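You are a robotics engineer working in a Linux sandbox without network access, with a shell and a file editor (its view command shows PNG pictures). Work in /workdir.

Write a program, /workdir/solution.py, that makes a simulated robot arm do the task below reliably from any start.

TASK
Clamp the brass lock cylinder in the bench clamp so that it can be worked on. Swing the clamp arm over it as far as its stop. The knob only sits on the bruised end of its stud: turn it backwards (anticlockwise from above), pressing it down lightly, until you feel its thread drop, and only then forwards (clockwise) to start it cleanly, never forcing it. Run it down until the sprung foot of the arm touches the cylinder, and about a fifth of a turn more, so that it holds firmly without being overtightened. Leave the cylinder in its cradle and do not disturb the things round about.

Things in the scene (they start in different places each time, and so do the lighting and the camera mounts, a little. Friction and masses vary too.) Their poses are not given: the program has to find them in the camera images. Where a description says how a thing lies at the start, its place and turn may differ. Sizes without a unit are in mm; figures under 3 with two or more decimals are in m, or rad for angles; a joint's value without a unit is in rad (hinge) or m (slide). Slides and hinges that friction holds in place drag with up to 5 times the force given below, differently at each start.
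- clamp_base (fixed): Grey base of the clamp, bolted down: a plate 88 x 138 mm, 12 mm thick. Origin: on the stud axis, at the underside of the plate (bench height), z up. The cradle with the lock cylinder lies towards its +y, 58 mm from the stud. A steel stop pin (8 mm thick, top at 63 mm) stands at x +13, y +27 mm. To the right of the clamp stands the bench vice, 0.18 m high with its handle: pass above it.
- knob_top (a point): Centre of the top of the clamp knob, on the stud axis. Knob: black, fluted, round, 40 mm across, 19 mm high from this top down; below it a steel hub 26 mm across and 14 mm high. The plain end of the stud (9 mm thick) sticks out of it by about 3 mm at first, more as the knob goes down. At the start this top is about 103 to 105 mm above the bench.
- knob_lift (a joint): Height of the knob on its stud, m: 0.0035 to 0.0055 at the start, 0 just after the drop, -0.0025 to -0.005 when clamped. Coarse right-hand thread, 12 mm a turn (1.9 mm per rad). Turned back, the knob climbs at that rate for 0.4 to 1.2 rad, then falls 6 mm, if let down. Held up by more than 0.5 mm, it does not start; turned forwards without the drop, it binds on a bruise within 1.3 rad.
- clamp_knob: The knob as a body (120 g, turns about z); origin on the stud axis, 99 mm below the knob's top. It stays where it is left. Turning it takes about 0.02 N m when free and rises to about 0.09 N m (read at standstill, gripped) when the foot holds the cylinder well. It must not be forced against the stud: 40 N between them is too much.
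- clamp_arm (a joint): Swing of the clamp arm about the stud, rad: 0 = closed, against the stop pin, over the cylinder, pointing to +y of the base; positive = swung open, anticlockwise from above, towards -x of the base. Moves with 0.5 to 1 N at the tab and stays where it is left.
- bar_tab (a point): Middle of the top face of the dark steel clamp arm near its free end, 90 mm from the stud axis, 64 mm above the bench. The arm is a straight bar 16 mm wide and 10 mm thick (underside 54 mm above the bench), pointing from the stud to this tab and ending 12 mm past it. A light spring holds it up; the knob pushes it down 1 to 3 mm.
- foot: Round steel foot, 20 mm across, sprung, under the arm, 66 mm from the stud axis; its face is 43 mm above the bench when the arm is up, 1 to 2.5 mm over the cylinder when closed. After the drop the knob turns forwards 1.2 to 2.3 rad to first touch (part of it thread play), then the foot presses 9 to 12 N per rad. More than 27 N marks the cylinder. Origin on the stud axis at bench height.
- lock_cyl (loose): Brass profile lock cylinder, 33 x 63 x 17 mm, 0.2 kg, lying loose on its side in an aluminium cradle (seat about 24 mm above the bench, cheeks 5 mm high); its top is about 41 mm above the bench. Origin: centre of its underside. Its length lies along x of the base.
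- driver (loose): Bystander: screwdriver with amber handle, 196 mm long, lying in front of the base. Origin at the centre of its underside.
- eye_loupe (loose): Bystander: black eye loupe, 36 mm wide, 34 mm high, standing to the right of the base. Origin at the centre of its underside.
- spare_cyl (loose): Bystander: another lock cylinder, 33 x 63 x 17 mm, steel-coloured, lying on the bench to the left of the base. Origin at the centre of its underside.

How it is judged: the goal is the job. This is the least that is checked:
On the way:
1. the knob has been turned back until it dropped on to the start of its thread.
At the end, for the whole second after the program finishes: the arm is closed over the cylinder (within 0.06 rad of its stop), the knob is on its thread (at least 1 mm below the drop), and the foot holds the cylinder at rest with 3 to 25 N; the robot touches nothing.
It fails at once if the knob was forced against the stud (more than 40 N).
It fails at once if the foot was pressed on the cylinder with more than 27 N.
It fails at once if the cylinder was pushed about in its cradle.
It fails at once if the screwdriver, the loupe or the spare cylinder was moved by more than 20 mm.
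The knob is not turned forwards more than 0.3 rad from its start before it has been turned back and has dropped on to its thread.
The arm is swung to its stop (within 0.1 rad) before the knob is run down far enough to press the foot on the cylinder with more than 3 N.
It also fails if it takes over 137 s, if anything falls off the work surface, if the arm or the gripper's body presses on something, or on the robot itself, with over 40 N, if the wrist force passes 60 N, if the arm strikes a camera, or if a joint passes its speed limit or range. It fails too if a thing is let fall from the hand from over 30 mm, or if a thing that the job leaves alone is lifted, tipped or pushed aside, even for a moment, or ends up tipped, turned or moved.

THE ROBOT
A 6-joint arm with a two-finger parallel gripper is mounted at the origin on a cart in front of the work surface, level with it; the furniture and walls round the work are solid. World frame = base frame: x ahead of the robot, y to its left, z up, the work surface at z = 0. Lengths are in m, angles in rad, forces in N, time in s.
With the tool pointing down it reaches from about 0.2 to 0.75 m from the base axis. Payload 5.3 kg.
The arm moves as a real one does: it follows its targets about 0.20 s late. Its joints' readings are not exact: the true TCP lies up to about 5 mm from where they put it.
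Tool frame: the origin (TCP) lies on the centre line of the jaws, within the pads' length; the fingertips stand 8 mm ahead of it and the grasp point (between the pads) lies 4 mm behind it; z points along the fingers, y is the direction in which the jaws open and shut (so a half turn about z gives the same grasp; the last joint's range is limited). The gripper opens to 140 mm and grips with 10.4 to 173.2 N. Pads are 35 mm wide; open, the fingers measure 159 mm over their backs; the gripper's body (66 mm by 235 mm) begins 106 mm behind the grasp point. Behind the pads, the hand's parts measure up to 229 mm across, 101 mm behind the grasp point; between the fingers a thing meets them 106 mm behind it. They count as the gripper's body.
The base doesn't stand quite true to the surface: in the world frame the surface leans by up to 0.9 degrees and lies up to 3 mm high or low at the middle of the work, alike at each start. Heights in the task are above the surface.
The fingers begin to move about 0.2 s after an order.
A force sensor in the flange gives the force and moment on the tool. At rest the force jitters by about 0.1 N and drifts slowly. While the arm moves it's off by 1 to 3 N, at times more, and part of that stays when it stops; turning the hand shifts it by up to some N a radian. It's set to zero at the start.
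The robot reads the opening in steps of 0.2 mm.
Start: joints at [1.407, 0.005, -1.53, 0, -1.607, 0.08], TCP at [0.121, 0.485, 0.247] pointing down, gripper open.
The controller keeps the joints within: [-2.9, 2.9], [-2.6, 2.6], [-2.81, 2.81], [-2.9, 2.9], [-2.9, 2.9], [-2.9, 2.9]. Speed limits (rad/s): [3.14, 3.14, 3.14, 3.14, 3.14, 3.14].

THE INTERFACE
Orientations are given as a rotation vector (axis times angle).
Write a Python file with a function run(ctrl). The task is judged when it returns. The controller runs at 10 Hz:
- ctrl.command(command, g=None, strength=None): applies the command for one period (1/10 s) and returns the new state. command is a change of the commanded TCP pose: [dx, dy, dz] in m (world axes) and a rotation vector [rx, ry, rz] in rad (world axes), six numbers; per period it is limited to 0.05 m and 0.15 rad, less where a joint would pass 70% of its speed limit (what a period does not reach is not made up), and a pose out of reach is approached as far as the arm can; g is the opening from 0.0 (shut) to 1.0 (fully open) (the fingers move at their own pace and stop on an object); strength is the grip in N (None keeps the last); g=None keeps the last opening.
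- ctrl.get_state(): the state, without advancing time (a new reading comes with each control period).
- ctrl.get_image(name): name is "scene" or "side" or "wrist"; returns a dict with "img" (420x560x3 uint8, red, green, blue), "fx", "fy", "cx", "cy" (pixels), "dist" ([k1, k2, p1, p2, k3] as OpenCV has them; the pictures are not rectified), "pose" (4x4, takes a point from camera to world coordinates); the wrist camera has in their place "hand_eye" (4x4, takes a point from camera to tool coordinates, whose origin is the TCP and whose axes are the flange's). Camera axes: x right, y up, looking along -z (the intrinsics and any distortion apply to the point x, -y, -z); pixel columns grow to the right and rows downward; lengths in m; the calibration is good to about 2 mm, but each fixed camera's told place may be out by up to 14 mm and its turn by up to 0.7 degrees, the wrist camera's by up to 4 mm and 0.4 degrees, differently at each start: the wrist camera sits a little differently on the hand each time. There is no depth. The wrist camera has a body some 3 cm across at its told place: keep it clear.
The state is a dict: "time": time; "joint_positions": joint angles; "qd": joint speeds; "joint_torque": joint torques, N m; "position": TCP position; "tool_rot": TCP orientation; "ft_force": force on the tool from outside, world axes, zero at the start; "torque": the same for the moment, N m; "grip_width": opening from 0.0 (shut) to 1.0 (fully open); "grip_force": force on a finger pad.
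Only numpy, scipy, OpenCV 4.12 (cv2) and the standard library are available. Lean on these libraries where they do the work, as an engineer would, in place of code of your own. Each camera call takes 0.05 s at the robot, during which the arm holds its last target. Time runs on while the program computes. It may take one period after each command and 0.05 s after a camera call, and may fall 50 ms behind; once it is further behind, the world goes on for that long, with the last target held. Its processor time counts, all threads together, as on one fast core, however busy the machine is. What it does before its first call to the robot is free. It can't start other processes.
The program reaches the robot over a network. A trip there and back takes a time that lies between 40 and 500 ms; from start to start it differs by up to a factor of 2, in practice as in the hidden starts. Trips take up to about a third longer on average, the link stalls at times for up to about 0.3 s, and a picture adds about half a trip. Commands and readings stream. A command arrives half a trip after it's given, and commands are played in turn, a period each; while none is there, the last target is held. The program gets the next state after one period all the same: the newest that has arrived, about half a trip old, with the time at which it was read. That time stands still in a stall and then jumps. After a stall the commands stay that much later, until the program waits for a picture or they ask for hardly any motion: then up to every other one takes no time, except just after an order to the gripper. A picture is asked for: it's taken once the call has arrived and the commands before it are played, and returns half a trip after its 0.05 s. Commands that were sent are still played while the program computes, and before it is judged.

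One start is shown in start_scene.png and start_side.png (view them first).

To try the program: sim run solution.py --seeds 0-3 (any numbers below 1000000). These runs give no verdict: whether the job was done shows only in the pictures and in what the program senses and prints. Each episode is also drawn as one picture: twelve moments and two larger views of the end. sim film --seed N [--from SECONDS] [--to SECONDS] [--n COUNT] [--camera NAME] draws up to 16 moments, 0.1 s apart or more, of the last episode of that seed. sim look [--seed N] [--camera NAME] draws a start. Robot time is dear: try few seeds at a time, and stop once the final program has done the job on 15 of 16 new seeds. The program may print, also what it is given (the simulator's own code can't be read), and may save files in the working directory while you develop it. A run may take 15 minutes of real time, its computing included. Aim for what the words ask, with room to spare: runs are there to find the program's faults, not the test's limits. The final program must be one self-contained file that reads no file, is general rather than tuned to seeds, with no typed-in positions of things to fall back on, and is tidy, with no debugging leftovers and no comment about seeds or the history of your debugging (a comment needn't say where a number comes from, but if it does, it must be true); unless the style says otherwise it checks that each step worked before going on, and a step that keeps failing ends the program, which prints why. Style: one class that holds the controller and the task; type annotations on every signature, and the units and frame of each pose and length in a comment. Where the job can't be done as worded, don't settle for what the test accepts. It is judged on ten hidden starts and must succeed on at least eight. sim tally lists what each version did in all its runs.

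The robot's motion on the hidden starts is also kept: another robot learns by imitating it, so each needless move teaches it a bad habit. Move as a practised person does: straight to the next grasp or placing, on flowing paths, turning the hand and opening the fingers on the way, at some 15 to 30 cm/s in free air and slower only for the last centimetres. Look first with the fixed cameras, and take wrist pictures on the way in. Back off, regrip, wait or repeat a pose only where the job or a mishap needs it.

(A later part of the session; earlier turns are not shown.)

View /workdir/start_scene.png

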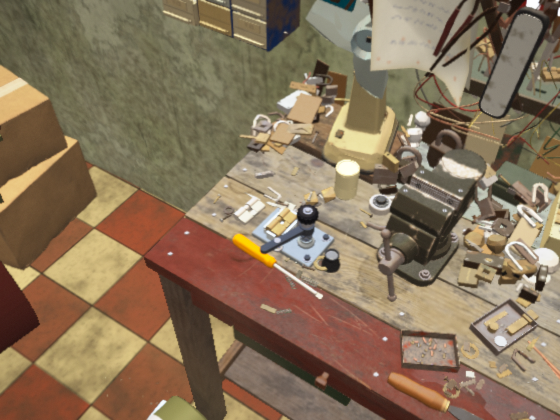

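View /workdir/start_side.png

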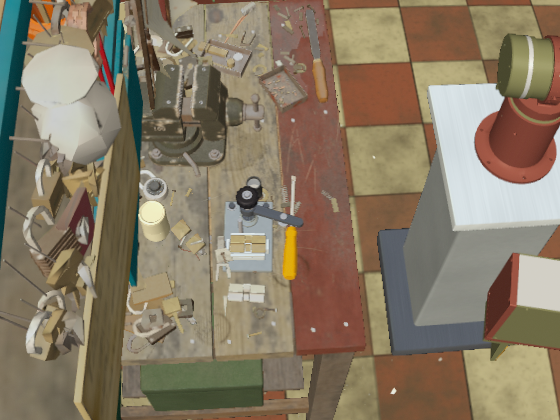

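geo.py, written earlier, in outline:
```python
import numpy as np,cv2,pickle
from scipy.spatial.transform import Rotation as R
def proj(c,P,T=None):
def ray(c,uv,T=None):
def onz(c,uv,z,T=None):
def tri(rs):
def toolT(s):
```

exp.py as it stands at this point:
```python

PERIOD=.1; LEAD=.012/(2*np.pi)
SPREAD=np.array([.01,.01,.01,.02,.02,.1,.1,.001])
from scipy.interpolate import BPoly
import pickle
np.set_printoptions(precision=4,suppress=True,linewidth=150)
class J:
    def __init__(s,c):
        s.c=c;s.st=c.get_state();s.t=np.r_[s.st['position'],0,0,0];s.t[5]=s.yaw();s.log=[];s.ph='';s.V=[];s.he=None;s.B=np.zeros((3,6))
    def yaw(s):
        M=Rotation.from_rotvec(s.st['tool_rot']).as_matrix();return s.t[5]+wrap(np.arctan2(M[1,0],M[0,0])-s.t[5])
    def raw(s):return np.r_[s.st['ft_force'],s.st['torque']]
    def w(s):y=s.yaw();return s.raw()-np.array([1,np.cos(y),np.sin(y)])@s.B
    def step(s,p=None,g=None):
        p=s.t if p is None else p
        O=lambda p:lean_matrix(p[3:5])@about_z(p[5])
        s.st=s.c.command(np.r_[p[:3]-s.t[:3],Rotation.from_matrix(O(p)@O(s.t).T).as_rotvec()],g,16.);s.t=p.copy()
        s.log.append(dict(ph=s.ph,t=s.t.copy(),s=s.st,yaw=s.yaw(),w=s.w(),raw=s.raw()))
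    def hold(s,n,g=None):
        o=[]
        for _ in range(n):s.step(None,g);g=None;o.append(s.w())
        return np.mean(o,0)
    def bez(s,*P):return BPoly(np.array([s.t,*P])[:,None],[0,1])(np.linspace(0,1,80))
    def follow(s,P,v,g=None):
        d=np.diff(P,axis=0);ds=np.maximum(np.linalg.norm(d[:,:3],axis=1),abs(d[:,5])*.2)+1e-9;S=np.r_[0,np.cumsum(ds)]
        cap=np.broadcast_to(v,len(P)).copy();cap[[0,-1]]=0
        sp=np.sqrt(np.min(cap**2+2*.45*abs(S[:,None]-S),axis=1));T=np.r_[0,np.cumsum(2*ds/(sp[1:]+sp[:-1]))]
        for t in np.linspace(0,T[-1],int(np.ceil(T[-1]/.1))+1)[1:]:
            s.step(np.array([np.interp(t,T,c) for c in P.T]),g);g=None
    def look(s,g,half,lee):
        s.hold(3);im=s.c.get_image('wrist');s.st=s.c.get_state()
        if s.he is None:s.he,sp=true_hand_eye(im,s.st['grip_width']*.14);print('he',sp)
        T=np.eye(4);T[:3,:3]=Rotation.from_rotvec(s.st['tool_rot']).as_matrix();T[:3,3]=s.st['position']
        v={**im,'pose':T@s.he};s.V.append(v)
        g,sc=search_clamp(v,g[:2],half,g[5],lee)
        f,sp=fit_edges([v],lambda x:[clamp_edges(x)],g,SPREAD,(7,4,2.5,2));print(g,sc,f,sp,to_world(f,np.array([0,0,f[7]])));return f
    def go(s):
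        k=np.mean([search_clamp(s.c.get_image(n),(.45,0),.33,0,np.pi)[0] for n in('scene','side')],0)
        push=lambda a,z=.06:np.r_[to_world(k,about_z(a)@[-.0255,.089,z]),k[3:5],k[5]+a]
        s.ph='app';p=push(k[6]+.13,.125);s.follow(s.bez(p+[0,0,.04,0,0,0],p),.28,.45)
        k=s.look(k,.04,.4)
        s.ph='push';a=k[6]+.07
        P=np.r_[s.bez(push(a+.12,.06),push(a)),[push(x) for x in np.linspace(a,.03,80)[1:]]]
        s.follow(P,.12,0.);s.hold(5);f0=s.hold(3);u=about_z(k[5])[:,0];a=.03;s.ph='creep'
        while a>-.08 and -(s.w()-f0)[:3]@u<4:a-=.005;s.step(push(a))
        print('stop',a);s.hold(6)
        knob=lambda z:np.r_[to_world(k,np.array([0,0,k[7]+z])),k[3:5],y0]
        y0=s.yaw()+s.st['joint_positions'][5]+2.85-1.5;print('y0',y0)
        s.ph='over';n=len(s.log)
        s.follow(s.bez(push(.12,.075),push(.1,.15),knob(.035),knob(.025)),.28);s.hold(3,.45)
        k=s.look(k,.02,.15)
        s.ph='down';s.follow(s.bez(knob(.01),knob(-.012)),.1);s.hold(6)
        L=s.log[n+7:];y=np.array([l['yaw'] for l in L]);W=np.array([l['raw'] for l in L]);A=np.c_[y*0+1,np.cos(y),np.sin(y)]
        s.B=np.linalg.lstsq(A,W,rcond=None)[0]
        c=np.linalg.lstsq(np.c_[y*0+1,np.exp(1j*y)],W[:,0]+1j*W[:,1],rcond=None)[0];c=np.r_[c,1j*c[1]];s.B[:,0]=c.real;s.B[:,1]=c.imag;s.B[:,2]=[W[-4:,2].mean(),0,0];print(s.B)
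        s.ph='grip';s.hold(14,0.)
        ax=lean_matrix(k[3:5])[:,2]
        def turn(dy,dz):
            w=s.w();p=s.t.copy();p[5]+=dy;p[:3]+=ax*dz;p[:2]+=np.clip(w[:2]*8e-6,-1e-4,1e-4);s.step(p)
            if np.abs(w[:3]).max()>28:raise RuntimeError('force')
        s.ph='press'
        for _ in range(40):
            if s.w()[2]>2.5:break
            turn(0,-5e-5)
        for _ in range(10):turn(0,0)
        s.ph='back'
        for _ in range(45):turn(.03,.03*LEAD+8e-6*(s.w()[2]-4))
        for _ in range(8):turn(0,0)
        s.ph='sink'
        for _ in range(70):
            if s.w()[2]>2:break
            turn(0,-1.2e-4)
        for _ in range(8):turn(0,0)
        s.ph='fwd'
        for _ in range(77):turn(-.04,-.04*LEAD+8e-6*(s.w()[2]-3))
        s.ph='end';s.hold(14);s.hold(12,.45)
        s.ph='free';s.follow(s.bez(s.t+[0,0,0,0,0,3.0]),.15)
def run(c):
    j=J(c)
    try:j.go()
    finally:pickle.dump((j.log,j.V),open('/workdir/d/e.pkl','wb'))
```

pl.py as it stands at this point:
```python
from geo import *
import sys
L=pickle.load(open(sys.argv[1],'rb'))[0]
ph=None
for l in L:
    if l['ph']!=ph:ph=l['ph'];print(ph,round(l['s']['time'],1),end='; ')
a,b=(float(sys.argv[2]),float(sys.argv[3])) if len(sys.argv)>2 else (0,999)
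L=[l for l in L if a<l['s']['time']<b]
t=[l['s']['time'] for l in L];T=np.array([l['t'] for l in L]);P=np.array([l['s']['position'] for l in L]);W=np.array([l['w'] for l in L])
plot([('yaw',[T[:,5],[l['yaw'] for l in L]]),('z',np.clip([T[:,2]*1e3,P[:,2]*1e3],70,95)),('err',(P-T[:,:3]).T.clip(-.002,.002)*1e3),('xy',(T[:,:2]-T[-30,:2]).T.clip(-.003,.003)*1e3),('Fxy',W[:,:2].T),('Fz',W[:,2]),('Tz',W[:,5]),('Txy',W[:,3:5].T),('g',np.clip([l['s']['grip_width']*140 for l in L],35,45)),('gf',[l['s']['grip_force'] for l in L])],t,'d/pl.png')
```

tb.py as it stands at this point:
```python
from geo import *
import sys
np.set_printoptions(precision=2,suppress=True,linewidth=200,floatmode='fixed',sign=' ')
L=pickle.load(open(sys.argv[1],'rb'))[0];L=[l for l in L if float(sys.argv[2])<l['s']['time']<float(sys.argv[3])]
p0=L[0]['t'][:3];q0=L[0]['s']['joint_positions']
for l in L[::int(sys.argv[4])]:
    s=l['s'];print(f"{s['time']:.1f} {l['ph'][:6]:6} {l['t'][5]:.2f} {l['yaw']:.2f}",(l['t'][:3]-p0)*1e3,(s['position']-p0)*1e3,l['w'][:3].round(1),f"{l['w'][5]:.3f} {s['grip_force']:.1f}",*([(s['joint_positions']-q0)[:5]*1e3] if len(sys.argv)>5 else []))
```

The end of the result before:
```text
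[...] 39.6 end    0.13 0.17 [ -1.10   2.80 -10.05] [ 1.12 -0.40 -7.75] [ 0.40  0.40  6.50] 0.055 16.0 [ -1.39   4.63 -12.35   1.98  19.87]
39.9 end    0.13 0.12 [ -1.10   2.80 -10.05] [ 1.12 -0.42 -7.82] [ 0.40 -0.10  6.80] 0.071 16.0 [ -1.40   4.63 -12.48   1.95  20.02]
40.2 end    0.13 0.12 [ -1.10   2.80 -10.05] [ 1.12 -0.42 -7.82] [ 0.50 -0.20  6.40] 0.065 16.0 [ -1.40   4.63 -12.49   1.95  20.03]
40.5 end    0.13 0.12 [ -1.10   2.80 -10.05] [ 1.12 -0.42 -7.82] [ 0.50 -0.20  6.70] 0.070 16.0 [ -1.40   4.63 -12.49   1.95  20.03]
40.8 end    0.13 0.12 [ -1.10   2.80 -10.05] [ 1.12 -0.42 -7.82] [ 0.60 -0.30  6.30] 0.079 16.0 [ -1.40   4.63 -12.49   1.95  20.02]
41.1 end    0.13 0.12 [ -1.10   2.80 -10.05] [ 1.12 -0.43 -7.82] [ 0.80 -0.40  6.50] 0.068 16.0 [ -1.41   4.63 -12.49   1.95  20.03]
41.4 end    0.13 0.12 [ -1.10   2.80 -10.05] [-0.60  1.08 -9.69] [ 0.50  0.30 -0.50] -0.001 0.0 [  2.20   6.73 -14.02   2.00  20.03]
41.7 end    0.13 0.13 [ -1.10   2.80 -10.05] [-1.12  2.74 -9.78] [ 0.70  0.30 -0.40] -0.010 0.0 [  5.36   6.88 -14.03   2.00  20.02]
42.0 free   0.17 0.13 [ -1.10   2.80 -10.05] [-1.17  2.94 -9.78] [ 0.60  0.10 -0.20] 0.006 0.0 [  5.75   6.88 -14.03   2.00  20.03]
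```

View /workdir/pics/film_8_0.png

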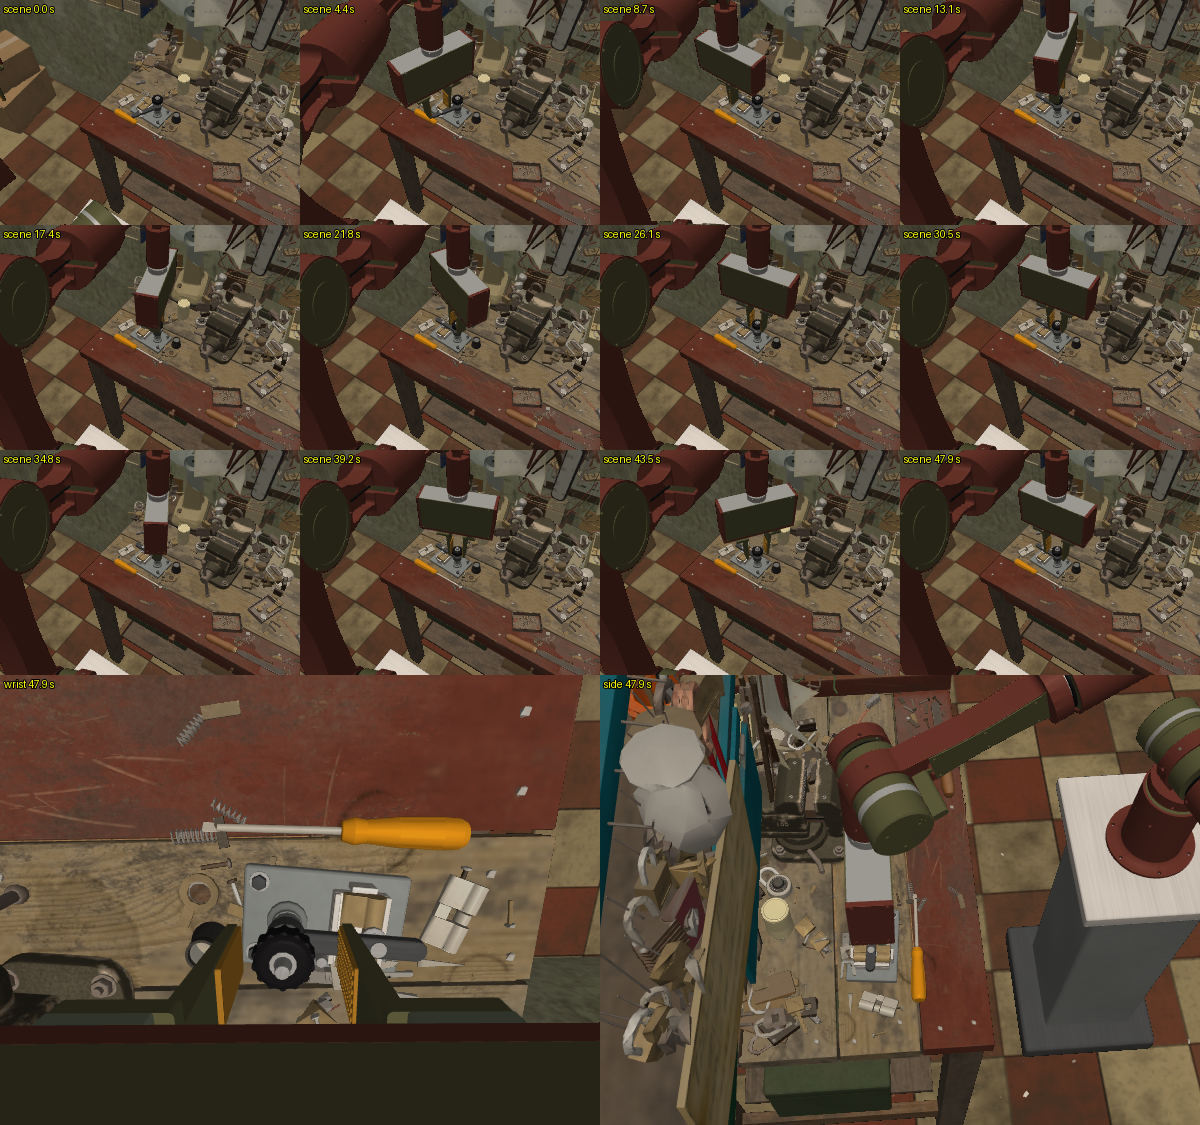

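```bash
cd /workdir; cat > jt.py <<'E'
from geo import *
import sys
L=pickle.load(open(sys.argv[1],'rb'))[0];a,b=float(sys.argv[2]),float(sys.argv[3])
L=[l for l in L if a<l['s']['time']<b]
t=[l['s']['time'] for l in L];T=np.array([l['t'] for l in L]);P=np.array([l['s']['position'] for l in L]);W=np.array([l['w'] for l in L])
J=np.array([l['s']['joint_torque'] for l in L]);Q=np.array([l['s']['joint_positions'] for l in L]);Q=(Q-Q[0])*1e3
Td=np.r_[T[[0,0,0,0]],T[:-4]]
plot([('cmd-pos',(Td[:,:3]-P).T*1e3),('F',W[:,:3].T),('|F|',np.linalg.norm(W[:,:3],axis=1).clip(0,8))]+sum([[(f'tau{j+1}',J[:,j]),(f'q{j+1}',Q[:,j])] for j in (0,1,2,4)],[]),t,'d/pl.png')
E
python3 jt.py d/e0.pkl 14.6 43
```

View /workdir/d/pl.png

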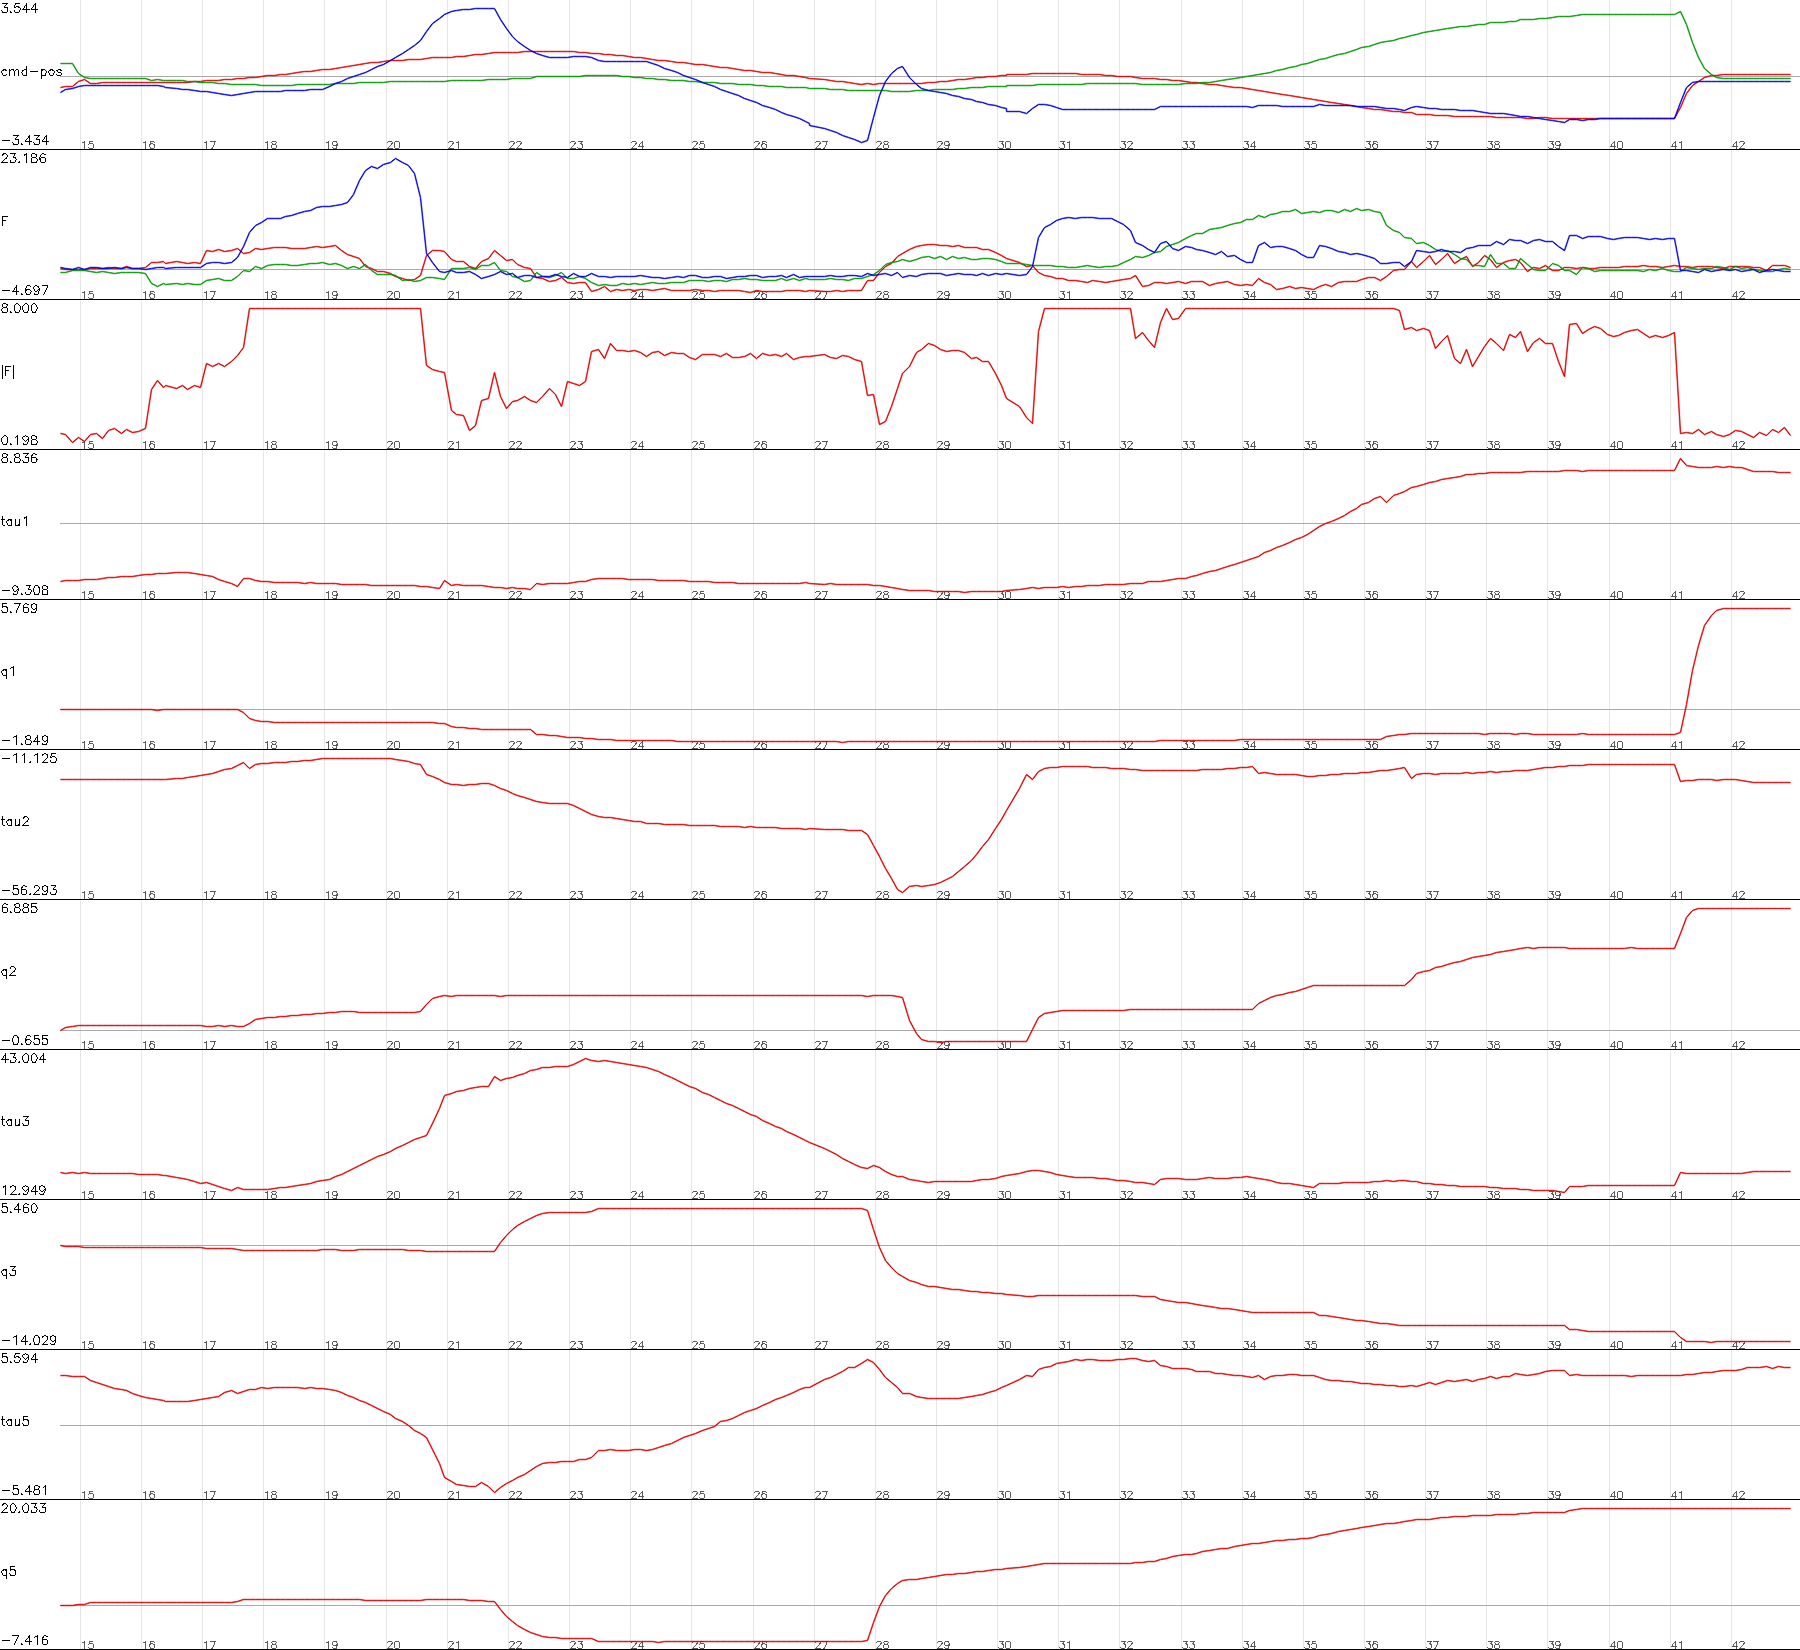

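```bash
cd /workdir; python3 - <<'E'
s=open('exp.py').read()
i=s.index("        s.ph='grip'");j=s.index("def run(c)")
s=s[:i]+'''        s.ph='grip'
        for w in (40.2,39.8,39.6,39.4,39.2,38.8,38):
            s.hold(9,w/140);print(w,s.st['grip_width']*140,s.st['grip_force'])
            if s.st['grip_force']>5:break
        ax=lean_matrix(k[3:5])[:,2]
        def snap():
            im=s.c.get_image('wrist');s.st=s.c.get_state();T=np.eye(4);T[:3,:3]=Rotation.from_rotvec(s.st['tool_rot']).as_matrix();T[:3,3]=s.st['position']
            s.V.append({**im,'pose':T@s.he,'yaw':s.yaw(),'st':s.st,'k':k})
        def turn(dy,dz):
            w=s.w();p=s.t.copy();p[5]+=dy;p[:3]+=ax*dz;s.step(p)
            if np.abs(w[:3]).max()>28:raise RuntimeError('force')
        snap();s.ph='back';pk=0
        for _ in range(49):
            turn(.03,0);pk=max(pk,s.w()[2])
            if pk>4 and s.w()[2]<1:break
        s.hold(6);snap()
        s.ph='sink'
        for _ in range(70):
            if s.w()[2]>1.5:break
            turn(0,-1.5e-4)
        s.hold(8,0.);snap()
        s.ph='fwd'
        for i in range(95):
            turn(-.04,min(0,-.04*LEAD+15e-6*(s.w()[2]-0)))
            if s.w()[3:]@ax>.115:break
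            if i%20==19:s.hold(3);snap()
        s.ph='end';s.hold(14);snap();s.hold(12,.45);snap()
'''+s[j:]
s=s.replace("g,16.)","g,10.4)")
open('exp.py','w').write(s)
for f in('pl.py','tb.py'):
    t=open(f).read().replace("('Tz',W[:,5])","('Tz',[-l['w'][3:]@toolT(l['s'])[:3,2] for l in L])").replace("{l['w'][5]:.3f}","{-l['w'][3:]@toolT(s)[:3,2]:.3f}");open(f,'w').write(t)
E
python3 pl.py d/e0.pkl 14 99; python3 -c "
import cv2;cv2.imwrite('d/m.png',cv2.imread('d/pl.png')[600:1050])"
cat vis.py exp.py > e1.py; sim run e1.py --seeds 0; cp d/e.pkl d/e1.pkl; python3 pl.py d/e1.pkl 14 99; python3 tb.py d/e1.pkl 17 99 2
```

View /workdir/d/pl.png

View /workdir/d/m.png

```text
app 1.0; push 4.2; creep 7.9; over 10.0; down 13.4; grip 14.6; press 16.0; back 18.7; sink 24.0; fwd 31.6; end 39.3; free 41.9; seed 0: ran (43.88 s, 0.24 s of it while the program computed)
  peaks (forces smoothed over 0.04 s; joint_speed as a share of its limit): {'wrist_N': 17.8, 'joint_speed': 0.47}
  printed:
    he 1.0
    [ 0.5263  0.1565  0.      0.      0.     -0.0882  1.11    0.104 ] 2.599022388458252 [ 0.5266  0.1528 -0.0077 -0.0025  0.0208 -0.1016  1.1254  0.1052] 0.8842105263157894 [0.5288 0.153  0.0975]
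    stop -0.05
    y0 1.85510656815641
    [ 0.5276  0.1568  0.      0.      0.     -0.0632 -0.03    0.104 ] 2.5552115440368652 [ 0.526   0.1526 -0.007  -0.0017  0.0207 -0.1025  0.0062  0.1055] 0.9 [0.5282 0.1528 0.0985]
    [[-1.9906 -7.6889 -0.1883 -0.2512  0.0801 -0.074 ]
     [ 8.061   0.1339  0.      0.0339 -0.3216 -0.0012]
     [-0.1339  8.061   0.      0.2717 -0.0588  0.0756]]
    40.2 40.317605131860304 0.1637365249916911
    39.8 39.87455452601568 1.687259841710329
    39.6 39.65302922309337 5.83192303776741
seed 0 drawn, picture: /workdir/pics/film_9_0.png
1 run
app 1.0; push 4.2; creep 7.9; over 10.1; down 13.5; grip 14.7; back 17.9; sink 21.4; fwd 26.9; end 38.9; 17.1 grip   1.86 1.85 [ 0.00  0.00  0.00] [ 0.48 -0.32  0.50] [ 0.40  0.60  0.10] 0.020 5.8
17.3 grip   1.86 1.85 [ 0.00  0.00  0.00] [ 0.48 -0.31  0.50] [ 0.60 -0.20  0.30] 0.009 5.8
18.1 back   1.92 1.85 [ 0.00  0.00  0.00] [ 0.49 -0.32  0.50] [ 0.70  0.20  0.30] 0.002 5.8
18.2 back   1.98 1.86 [ 0.00  0.00  0.00] [ 0.49 -0.31  0.50] [ 0.30  0.00  0.40] -0.006 5.8
18.4 back   2.04 1.89 [ 0.00  0.00  0.00] [ 0.48 -0.32  0.50] [-0.00  0.00  1.10] -0.012 5.8
18.6 back   2.10 1.94 [ 0.00  0.00  0.00] [ 0.48 -0.32  0.51] [-0.60  0.40  1.80] -0.025 5.8
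18.8 back   2.16 2.00 [ 0.00  0.00  0.00] [ 0.48 -0.32  0.53] [-1.60  0.10  4.00] -0.035 5.8
19.1 back   2.22 2.06 [ 0.00  0.00  0.00] [ 0.47 -0.33  0.54] [-1.60 -0.90  6.00] -0.052 5.8
19.2 back   2.28 2.12 [ 0.00  0.00  0.00] [ 0.47 -0.33  0.54] [-3.10 -0.30  7.00] -0.051 5.8
19.4 back   2.34 2.18 [ 0.00  0.00  0.00] [ 0.46 -0.33  0.55] [-3.30 -0.70  7.80] -0.051 5.8
19.6 back   2.40 2.24 [ 0.00  0.00  0.00] [ 0.45 -0.34  0.55] [-3.50 -0.60  8.20] -0.026 5.8
19.9 back   2.46 2.30 [ 0.00  0.00  0.00] [ 0.43 -0.35  0.51] [-3.40 -1.70  4.20] -0.020 5.8
20.1 back   2.52 2.36 [ 0.00  0.00  0.00] [ 0.41 -0.36  0.48] [-3.00 -1.90  1.10] 0.012 5.8
20.2 back   2.55 2.42 [ 0.00  0.00  0.00] [ 0.32 -0.39  0.36] [ 0.10 -1.10 -0.20] 0.005 5.8
20.4 back   2.55 2.48 [ 0.00  0.00  0.00] [ 0.31 -0.40  0.35] [ 0.20 -1.20 -0.70] -0.004 5.8
20.6 back   2.55 2.53 [ 0.00  0.00  0.00] [ 0.28 -0.34  0.34] [ 1.30 -4.20 -0.90] 0.006 5.8
21.4 sink   2.55 2.54 [-0.00 -0.00 -0.15] [ 0.25 -0.28  0.32] [ 1.70 -6.70 -0.40] -0.016 5.8
21.6 sink   2.55 2.54 [-0.01 -0.00 -0.45] [ 0.25 -0.28  0.32] [ 2.00 -6.50 -0.70] -0.019 5.8
21.8 sink   2.55 2.54 [-0.02 -0.00 -0.75] [ 0.25 -0.28  0.32] [ 2.00 -6.60 -0.70] -0.008 5.8
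22.0 sink   2.55 2.54 [-0.02 -0.00 -1.05] [ 0.25 -0.28  0.32] [ 1.70 -6.40 -0.60] -0.004 5.8
22.2 sink   2.55 2.54 [-0.03 -0.00 -1.35] [ 0.25 -0.28  0.33] [ 1.70 -6.60 -0.60] -0.005 5.8
22.4 sink   2.55 2.54 [-0.03 -0.00 -1.65] [ 0.25 -0.28  0.32] [ 2.10 -6.40 -0.70] -0.008 5.8
22.6 sink   2.55 2.54 [-0.04 -0.00 -1.95] [ 0.25 -0.28  0.32] [ 1.90 -6.70 -0.70] 0.002 5.8
22.8 sink   2.55 2.54 [-0.05 -0.00 -2.25] [ 0.17 -0.31  0.21] [ 5.30 -5.40 -1.00] -0.012 5.8
23.0 sink   2.55 2.54 [-0.05 -0.00 -2.55] [ 0.18 -0.30 -0.40] [ 4.20 -5.70 -0.90] -0.009 5.8
23.2 sink   2.55 2.54 [-0.06 -0.00 -2.85] [ 0.17 -0.30 -0.89] [ 4.10 -5.70 -0.60] -0.009 5.8
23.4 sink   2.55 2.54 [-0.07 -0.01 -3.15] [ 0.17 -0.31 -1.20] [ 4.40 -5.60 -0.70] -0.003 5.8
23.6 sink   2.55 2.54 [-0.07 -0.01 -3.45] [ 0.16 -0.30 -1.50] [ 4.60 -5.40 -0.80] 0.003 5.8
23.8 sink   2.55 2.54 [-0.08 -0.01 -3.75] [ 0.16 -0.30 -1.80] [ 4.50 -5.50 -0.30] -0.008 5.8
24.0 sink   2.55 2.54 [-0.08 -0.01 -4.05] [ 0.15 -0.31 -2.09] [ 4.20 -5.70 -0.80] -0.003 5.8
24.2 sink   2.55 2.54 [-0.09 -0.01 -4.35] [ 0.15 -0.31 -2.40] [ 4.20 -5.50 -0.70] -0.012 5.8
24.4 sink   2.55 2.54 [-0.10 -0.01 -4.65] [ 0.14 -0.31 -2.70] [ 4.30 -5.70 -0.80] 0.012 5.8
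24.6 sink   2.55 2.54 [-0.10 -0.01 -4.95] [ 0.14 -0.31 -2.97] [ 4.40 -5.30 -0.70] 0.007 5.8
24.8 sink   2.55 2.54 [-0.11 -0.01 -5.25] [ 0.13 -0.31 -3.30] [ 3.90 -5.20 -0.70] -0.014 5.8
25.0 sink   2.55 2.54 [-0.11 -0.01 -5.55] [ 0.13 -0.31 -3.60] [ 4.20 -5.20 -0.50] -0.002 5.8
25.2 sink   2.55 2.54 [-0.12 -0.01 -5.85] [ 0.12 -0.32 -3.89] [ 4.10 -5.30 -0.70] -0.003 5.8
25.4 sink   2.55 2.54 [-0.13 -0.01 -6.15] [ 0.13 -0.31 -4.12] [ 3.90 -5.10  0.00] -0.006 5.8
25.6 sink   2.55 2.54 [-0.13 -0.01 -6.45] [ 0.13 -0.31 -4.23] [ 3.70 -5.20  1.60] 0.001 5.8
25.8 sink   2.55 2.54 [-0.13 -0.01 -6.45] [ 0.14 -0.31 -4.33] [ 3.00 -5.20  3.50] -0.007 5.8
26.0 sink   2.55 2.54 [-0.13 -0.01 -6.45] [ 0.15 -0.31 -4.43] [ 2.30 -5.40  5.40] -0.013 5.8
26.2 sink   2.55 2.54 [-0.13 -0.01 -6.45] [ 0.15 -0.31 -4.45] [ 2.10 -5.60  5.60] -0.018 10.4
26.4 sink   2.55 2.54 [-0.13 -0.01 -6.45] [ 0.15 -0.31 -4.45] [ 1.70 -5.80  5.60] -0.010 10.4
26.9 fwd    2.47 2.54 [-0.13 -0.01 -6.45] [ 0.16 -0.31 -4.46] [ 2.10 -5.70  5.70] -0.007 10.4
27.3 fwd    2.39 2.54 [-0.13 -0.01 -6.45] [ 0.15 -0.31 -4.46] [ 1.90 -5.90  5.80] -0.000 10.4
27.5 fwd    2.31 2.52 [-0.13 -0.01 -6.45] [ 0.16 -0.31 -4.46] [ 2.80 -4.90  5.80] 0.024 10.4
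27.7 fwd    2.23 2.46 [-0.13 -0.01 -6.46] [ 0.16 -0.30 -4.48] [ 2.90 -4.80  3.20] 0.019 10.4
27.9 fwd    2.15 2.38 [-0.14 -0.01 -6.54] [ 0.16 -0.29 -4.49] [ 4.20 -4.70  0.60] 0.007 10.4
28.1 fwd    2.07 2.30 [-0.14 -0.01 -6.66] [ 0.20 -0.27 -4.69] [ 3.00 -4.40  1.70] 0.006 10.4
28.3 fwd    1.99 2.22 [-0.14 -0.01 -6.78] [ 0.22 -0.26 -4.76] [ 3.10 -4.10  1.20] 0.018 10.4
28.5 fwd    1.91 2.14 [-0.14 -0.01 -6.89] [ 0.24 -0.25 -4.83] [ 3.00 -4.40  0.80] 0.013 10.4
28.7 fwd    1.83 2.06 [-0.15 -0.01 -7.03] [ 0.26 -0.24 -4.91] [ 3.50 -3.40  0.60] 0.026 10.4
28.9 fwd    1.75 1.98 [-0.15 -0.01 -7.16] [ 0.28 -0.23 -4.97] [ 3.30 -4.20  0.90] 0.016 10.4
29.1 fwd    1.75 1.90 [-0.15 -0.01 -7.16] [ 0.31 -0.22 -5.04] [ 3.40 -3.80  1.10] 0.018 10.4
29.9 fwd    1.71 1.75 [-0.15 -0.01 -7.16] [ 0.36 -0.21 -6.01] [ 2.40 -3.50  6.70] 0.014 10.4
30.1 fwd    1.63 1.75 [-0.15 -0.01 -7.16] [ 0.36 -0.20 -6.01] [ 2.50 -3.50  6.80] 0.032 10.4
30.1 fwd    1.55 1.75 [-0.15 -0.01 -7.16] [ 0.36 -0.20 -6.01] [ 2.30 -3.70  6.80] 0.019 10.4
30.5 fwd    1.47 1.67 [-0.15 -0.01 -7.16] [ 0.37 -0.20 -6.02] [ 3.80 -3.40  4.90] 0.013 10.4
30.7 fwd    1.39 1.61 [-0.15 -0.01 -7.17] [ 0.40 -0.20 -6.14] [ 2.80 -3.40  6.40] 0.027 10.4
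30.9 fwd    1.31 1.54 [-0.15 -0.01 -7.17] [ 0.40 -0.20 -6.33] [ 3.40 -3.90  5.70] 0.031 10.4
31.1 fwd    1.23 1.46 [-0.15 -0.01 -7.17] [ 0.42 -0.19 -6.39] [ 3.80 -3.80  5.10] 0.020 10.4
31.3 fwd    1.15 1.38 [-0.15 -0.01 -7.18] [ 0.44 -0.20 -6.45] [ 4.30 -3.50  3.00] 0.019 10.4
31.5 fwd    1.07 1.30 [-0.15 -0.01 -7.24] [ 0.46 -0.20 -6.53] [ 4.70 -3.90  2.40] 0.022 10.4
31.7 fwd    0.99 1.22 [-0.15 -0.01 -7.33] [ 0.47 -0.20 -6.57] [ 5.20 -3.80  1.40] 0.011 10.4
31.9 fwd    0.95 1.14 [-0.15 -0.01 -7.39] [ 0.49 -0.20 -6.59] [ 5.60 -4.80  1.00] 0.023 10.4
32.1 fwd    0.95 1.06 [-0.15 -0.01 -7.39] [ 0.51 -0.20 -6.62] [ 5.70 -5.10  1.50] -0.006 10.4
32.9 fwd    0.87 0.94 [-0.16 -0.01 -7.49] [ 0.54 -0.20 -6.67] [ 5.70 -5.90  2.30] 0.027 10.4
33.1 fwd    0.79 0.94 [-0.16 -0.01 -7.58] [ 0.54 -0.21 -6.68] [ 6.00 -5.70  2.00] 0.018 10.4
33.3 fwd    0.71 0.90 [-0.16 -0.01 -7.67] [ 0.55 -0.21 -6.68] [ 6.60 -5.60  1.70] 0.007 10.4
33.5 fwd    0.63 0.83 [-0.16 -0.01 -7.77] [ 0.56 -0.22 -6.67] [ 6.50 -5.70  1.80] 0.001 10.4
33.7 fwd    0.55 0.75 [-0.16 -0.01 -7.87] [ 0.57 -0.23 -6.67] [ 7.60 -6.40  1.80] 0.009 10.4
33.9 fwd    0.47 0.67 [-0.17 -0.01 -7.98] [ 0.61 -0.23 -6.94] [ 6.40 -8.00  3.80] 0.023 10.4
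34.1 fwd    0.39 0.59 [-0.17 -0.01 -8.02] [ 0.60 -0.25 -7.05] [ 7.30 -7.70  4.00] 0.020 10.4
34.3 fwd    0.31 0.51 [-0.17 -0.01 -8.07] [ 0.60 -0.26 -7.11] [ 7.80 -8.10  3.20] 0.033 10.4
34.5 fwd    0.23 0.43 [-0.17 -0.01 -8.13] [ 0.60 -0.28 -7.22] [ 8.60 -8.50  3.70] 0.026 10.4
34.7 fwd    0.15 0.35 [-0.17 -0.01 -8.16] [ 0.64 -0.28 -7.37] [ 7.00 -9.70  4.30] 0.032 10.4
34.9 fwd    0.15 0.27 [-0.17 -0.01 -8.16] [ 0.64 -0.29 -7.44] [  6.90 -10.00   3.50] 0.042 10.4
35.6 fwd    0.11 0.15 [-0.17 -0.01 -8.20] [ 0.63 -0.32 -7.57] [  8.20 -11.50   2.00] 0.059 10.4
35.8 fwd    0.03 0.14 [-0.17 -0.01 -8.30] [ 0.63 -0.32 -7.57] [  8.20 -11.10   1.90] 0.068 10.4
36.0 fwd    -0.05 0.13 [-0.17 -0.01 -8.39] [ 0.63 -0.32 -7.57] [  8.30 -11.70   2.30] 0.066 10.4
36.2 fwd    -0.13 0.07 [-0.18 -0.01 -8.50] [ 0.62 -0.33 -7.58] [  8.50 -11.50  -0.30] 0.066 10.4
36.4 fwd    -0.21 -0.01 [-0.18 -0.02 -8.66] [ 0.62 -0.35 -7.60] [  8.70 -12.10  -1.60] 0.093 10.4
36.6 fwd    -0.29 -0.08 [-0.18 -0.02 -8.83] [ 0.57 -0.37 -7.87] [  9.70 -11.50   1.20] 0.100 10.4
36.8 fwd    -0.37 -0.17 [-0.19 -0.02 -8.94] [ 0.57 -0.38 -8.02] [  9.40 -12.60   3.20] 0.071 10.4
37.0 fwd    -0.45 -0.25 [-0.19 -0.02 -8.99] [ 0.57 -0.40 -8.23] [  9.00 -14.00   3.30] 0.089 10.4
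37.2 fwd    -0.53 -0.33 [-0.19 -0.02 -9.05] [ 0.54 -0.41 -8.35] [  8.60 -13.80   3.70] 0.094 10.4
37.4 fwd    -0.61 -0.41 [-0.19 -0.02 -9.09] [ 0.54 -0.43 -8.42] [  9.30 -14.30   3.40] 0.089 10.4
37.6 fwd    -0.65 -0.49 [-0.19 -0.02 -9.11] [ 0.52 -0.44 -8.52] [  8.80 -15.10   1.80] 0.114 10.4
37.8 fwd    -0.65 -0.57 [-0.19 -0.02 -9.11] [ 0.49 -0.45 -8.62] [  9.40 -14.30   1.60] 0.131 10.4
38.5 fwd    -0.73 -0.65 [-0.19 -0.02 -9.23] [ 0.46 -0.46 -8.68] [  9.10 -14.70   1.30] 0.111 10.4
38.8 fwd    -0.81 -0.66 [-0.19 -0.02 -9.34] [ 0.46 -0.46 -8.68] [  9.20 -14.90   1.10] 0.130 10.4
39.0 end    -0.81 -0.70 [-0.19 -0.02 -9.34] [ 0.40 -0.43 -8.71] [  7.10 -12.70   0.10] 0.179 10.4
39.2 end    -0.81 -0.77 [-0.19 -0.02 -9.34] [ 0.23 -0.38 -8.86] [ 6.10 -7.30  0.90] 0.178 10.4
39.4 end    -0.81 -0.81 [-0.19 -0.02 -9.34] [ 0.20 -0.37 -8.88] [ 6.80 -6.70  0.70] 0.154 10.4
39.6 end    -0.81 -0.81 [-0.19 -0.02 -9.34] [ 0.20 -0.37 -8.89] [ 7.10 -7.10  0.50] 0.145 10.4
39.8 end    -0.81 -0.81 [-0.19 -0.02 -9.34] [ 0.18 -0.36 -8.89] [ 6.20 -6.40  1.00] 0.116 10.4
40.0 end    -0.81 -0.82 [-0.19 -0.02 -9.34] [ 0.18 -0.36 -8.89] [ 6.40 -6.30  0.70] 0.131 10.4
40.2 end    -0.81 -0.82 [-0.19 -0.02 -9.34] [ 0.19 -0.36 -8.89] [ 6.30 -6.30  0.70] 0.145 10.4
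40.9 end    -0.81 -0.82 [-0.19 -0.02 -9.34] [ 0.19 -0.36 -8.89] [ 6.60 -6.40  0.90] 0.147 10.4
41.1 end    -0.81 -0.82 [-0.19 -0.02 -9.34] [ 0.19 -0.36 -8.89] [ 6.50 -6.30  0.90] 0.134 10.4
41.3 end    -0.81 -0.82 [-0.19 -0.02 -9.34] [-0.63  0.73 -9.30] [ 0.30  1.00 -0.00] 0.018 0.0
41.5 end    -0.81 -0.82 [-0.19 -0.02 -9.34] [-0.77  0.91 -9.37] [ 0.80  0.20  0.20] -0.014 0.0
41.7 end    -0.81 -0.82 [-0.19 -0.02 -9.34] [-0.88  0.88 -9.73] [ 0.60 -0.10 -0.10] 0.008 0.0
41.9 end    -0.81 -0.82 [-0.19 -0.02 -9.34] [-1.06  1.26 -9.94] [ 0.80 -0.20  0.30] 0.007 0.0
```

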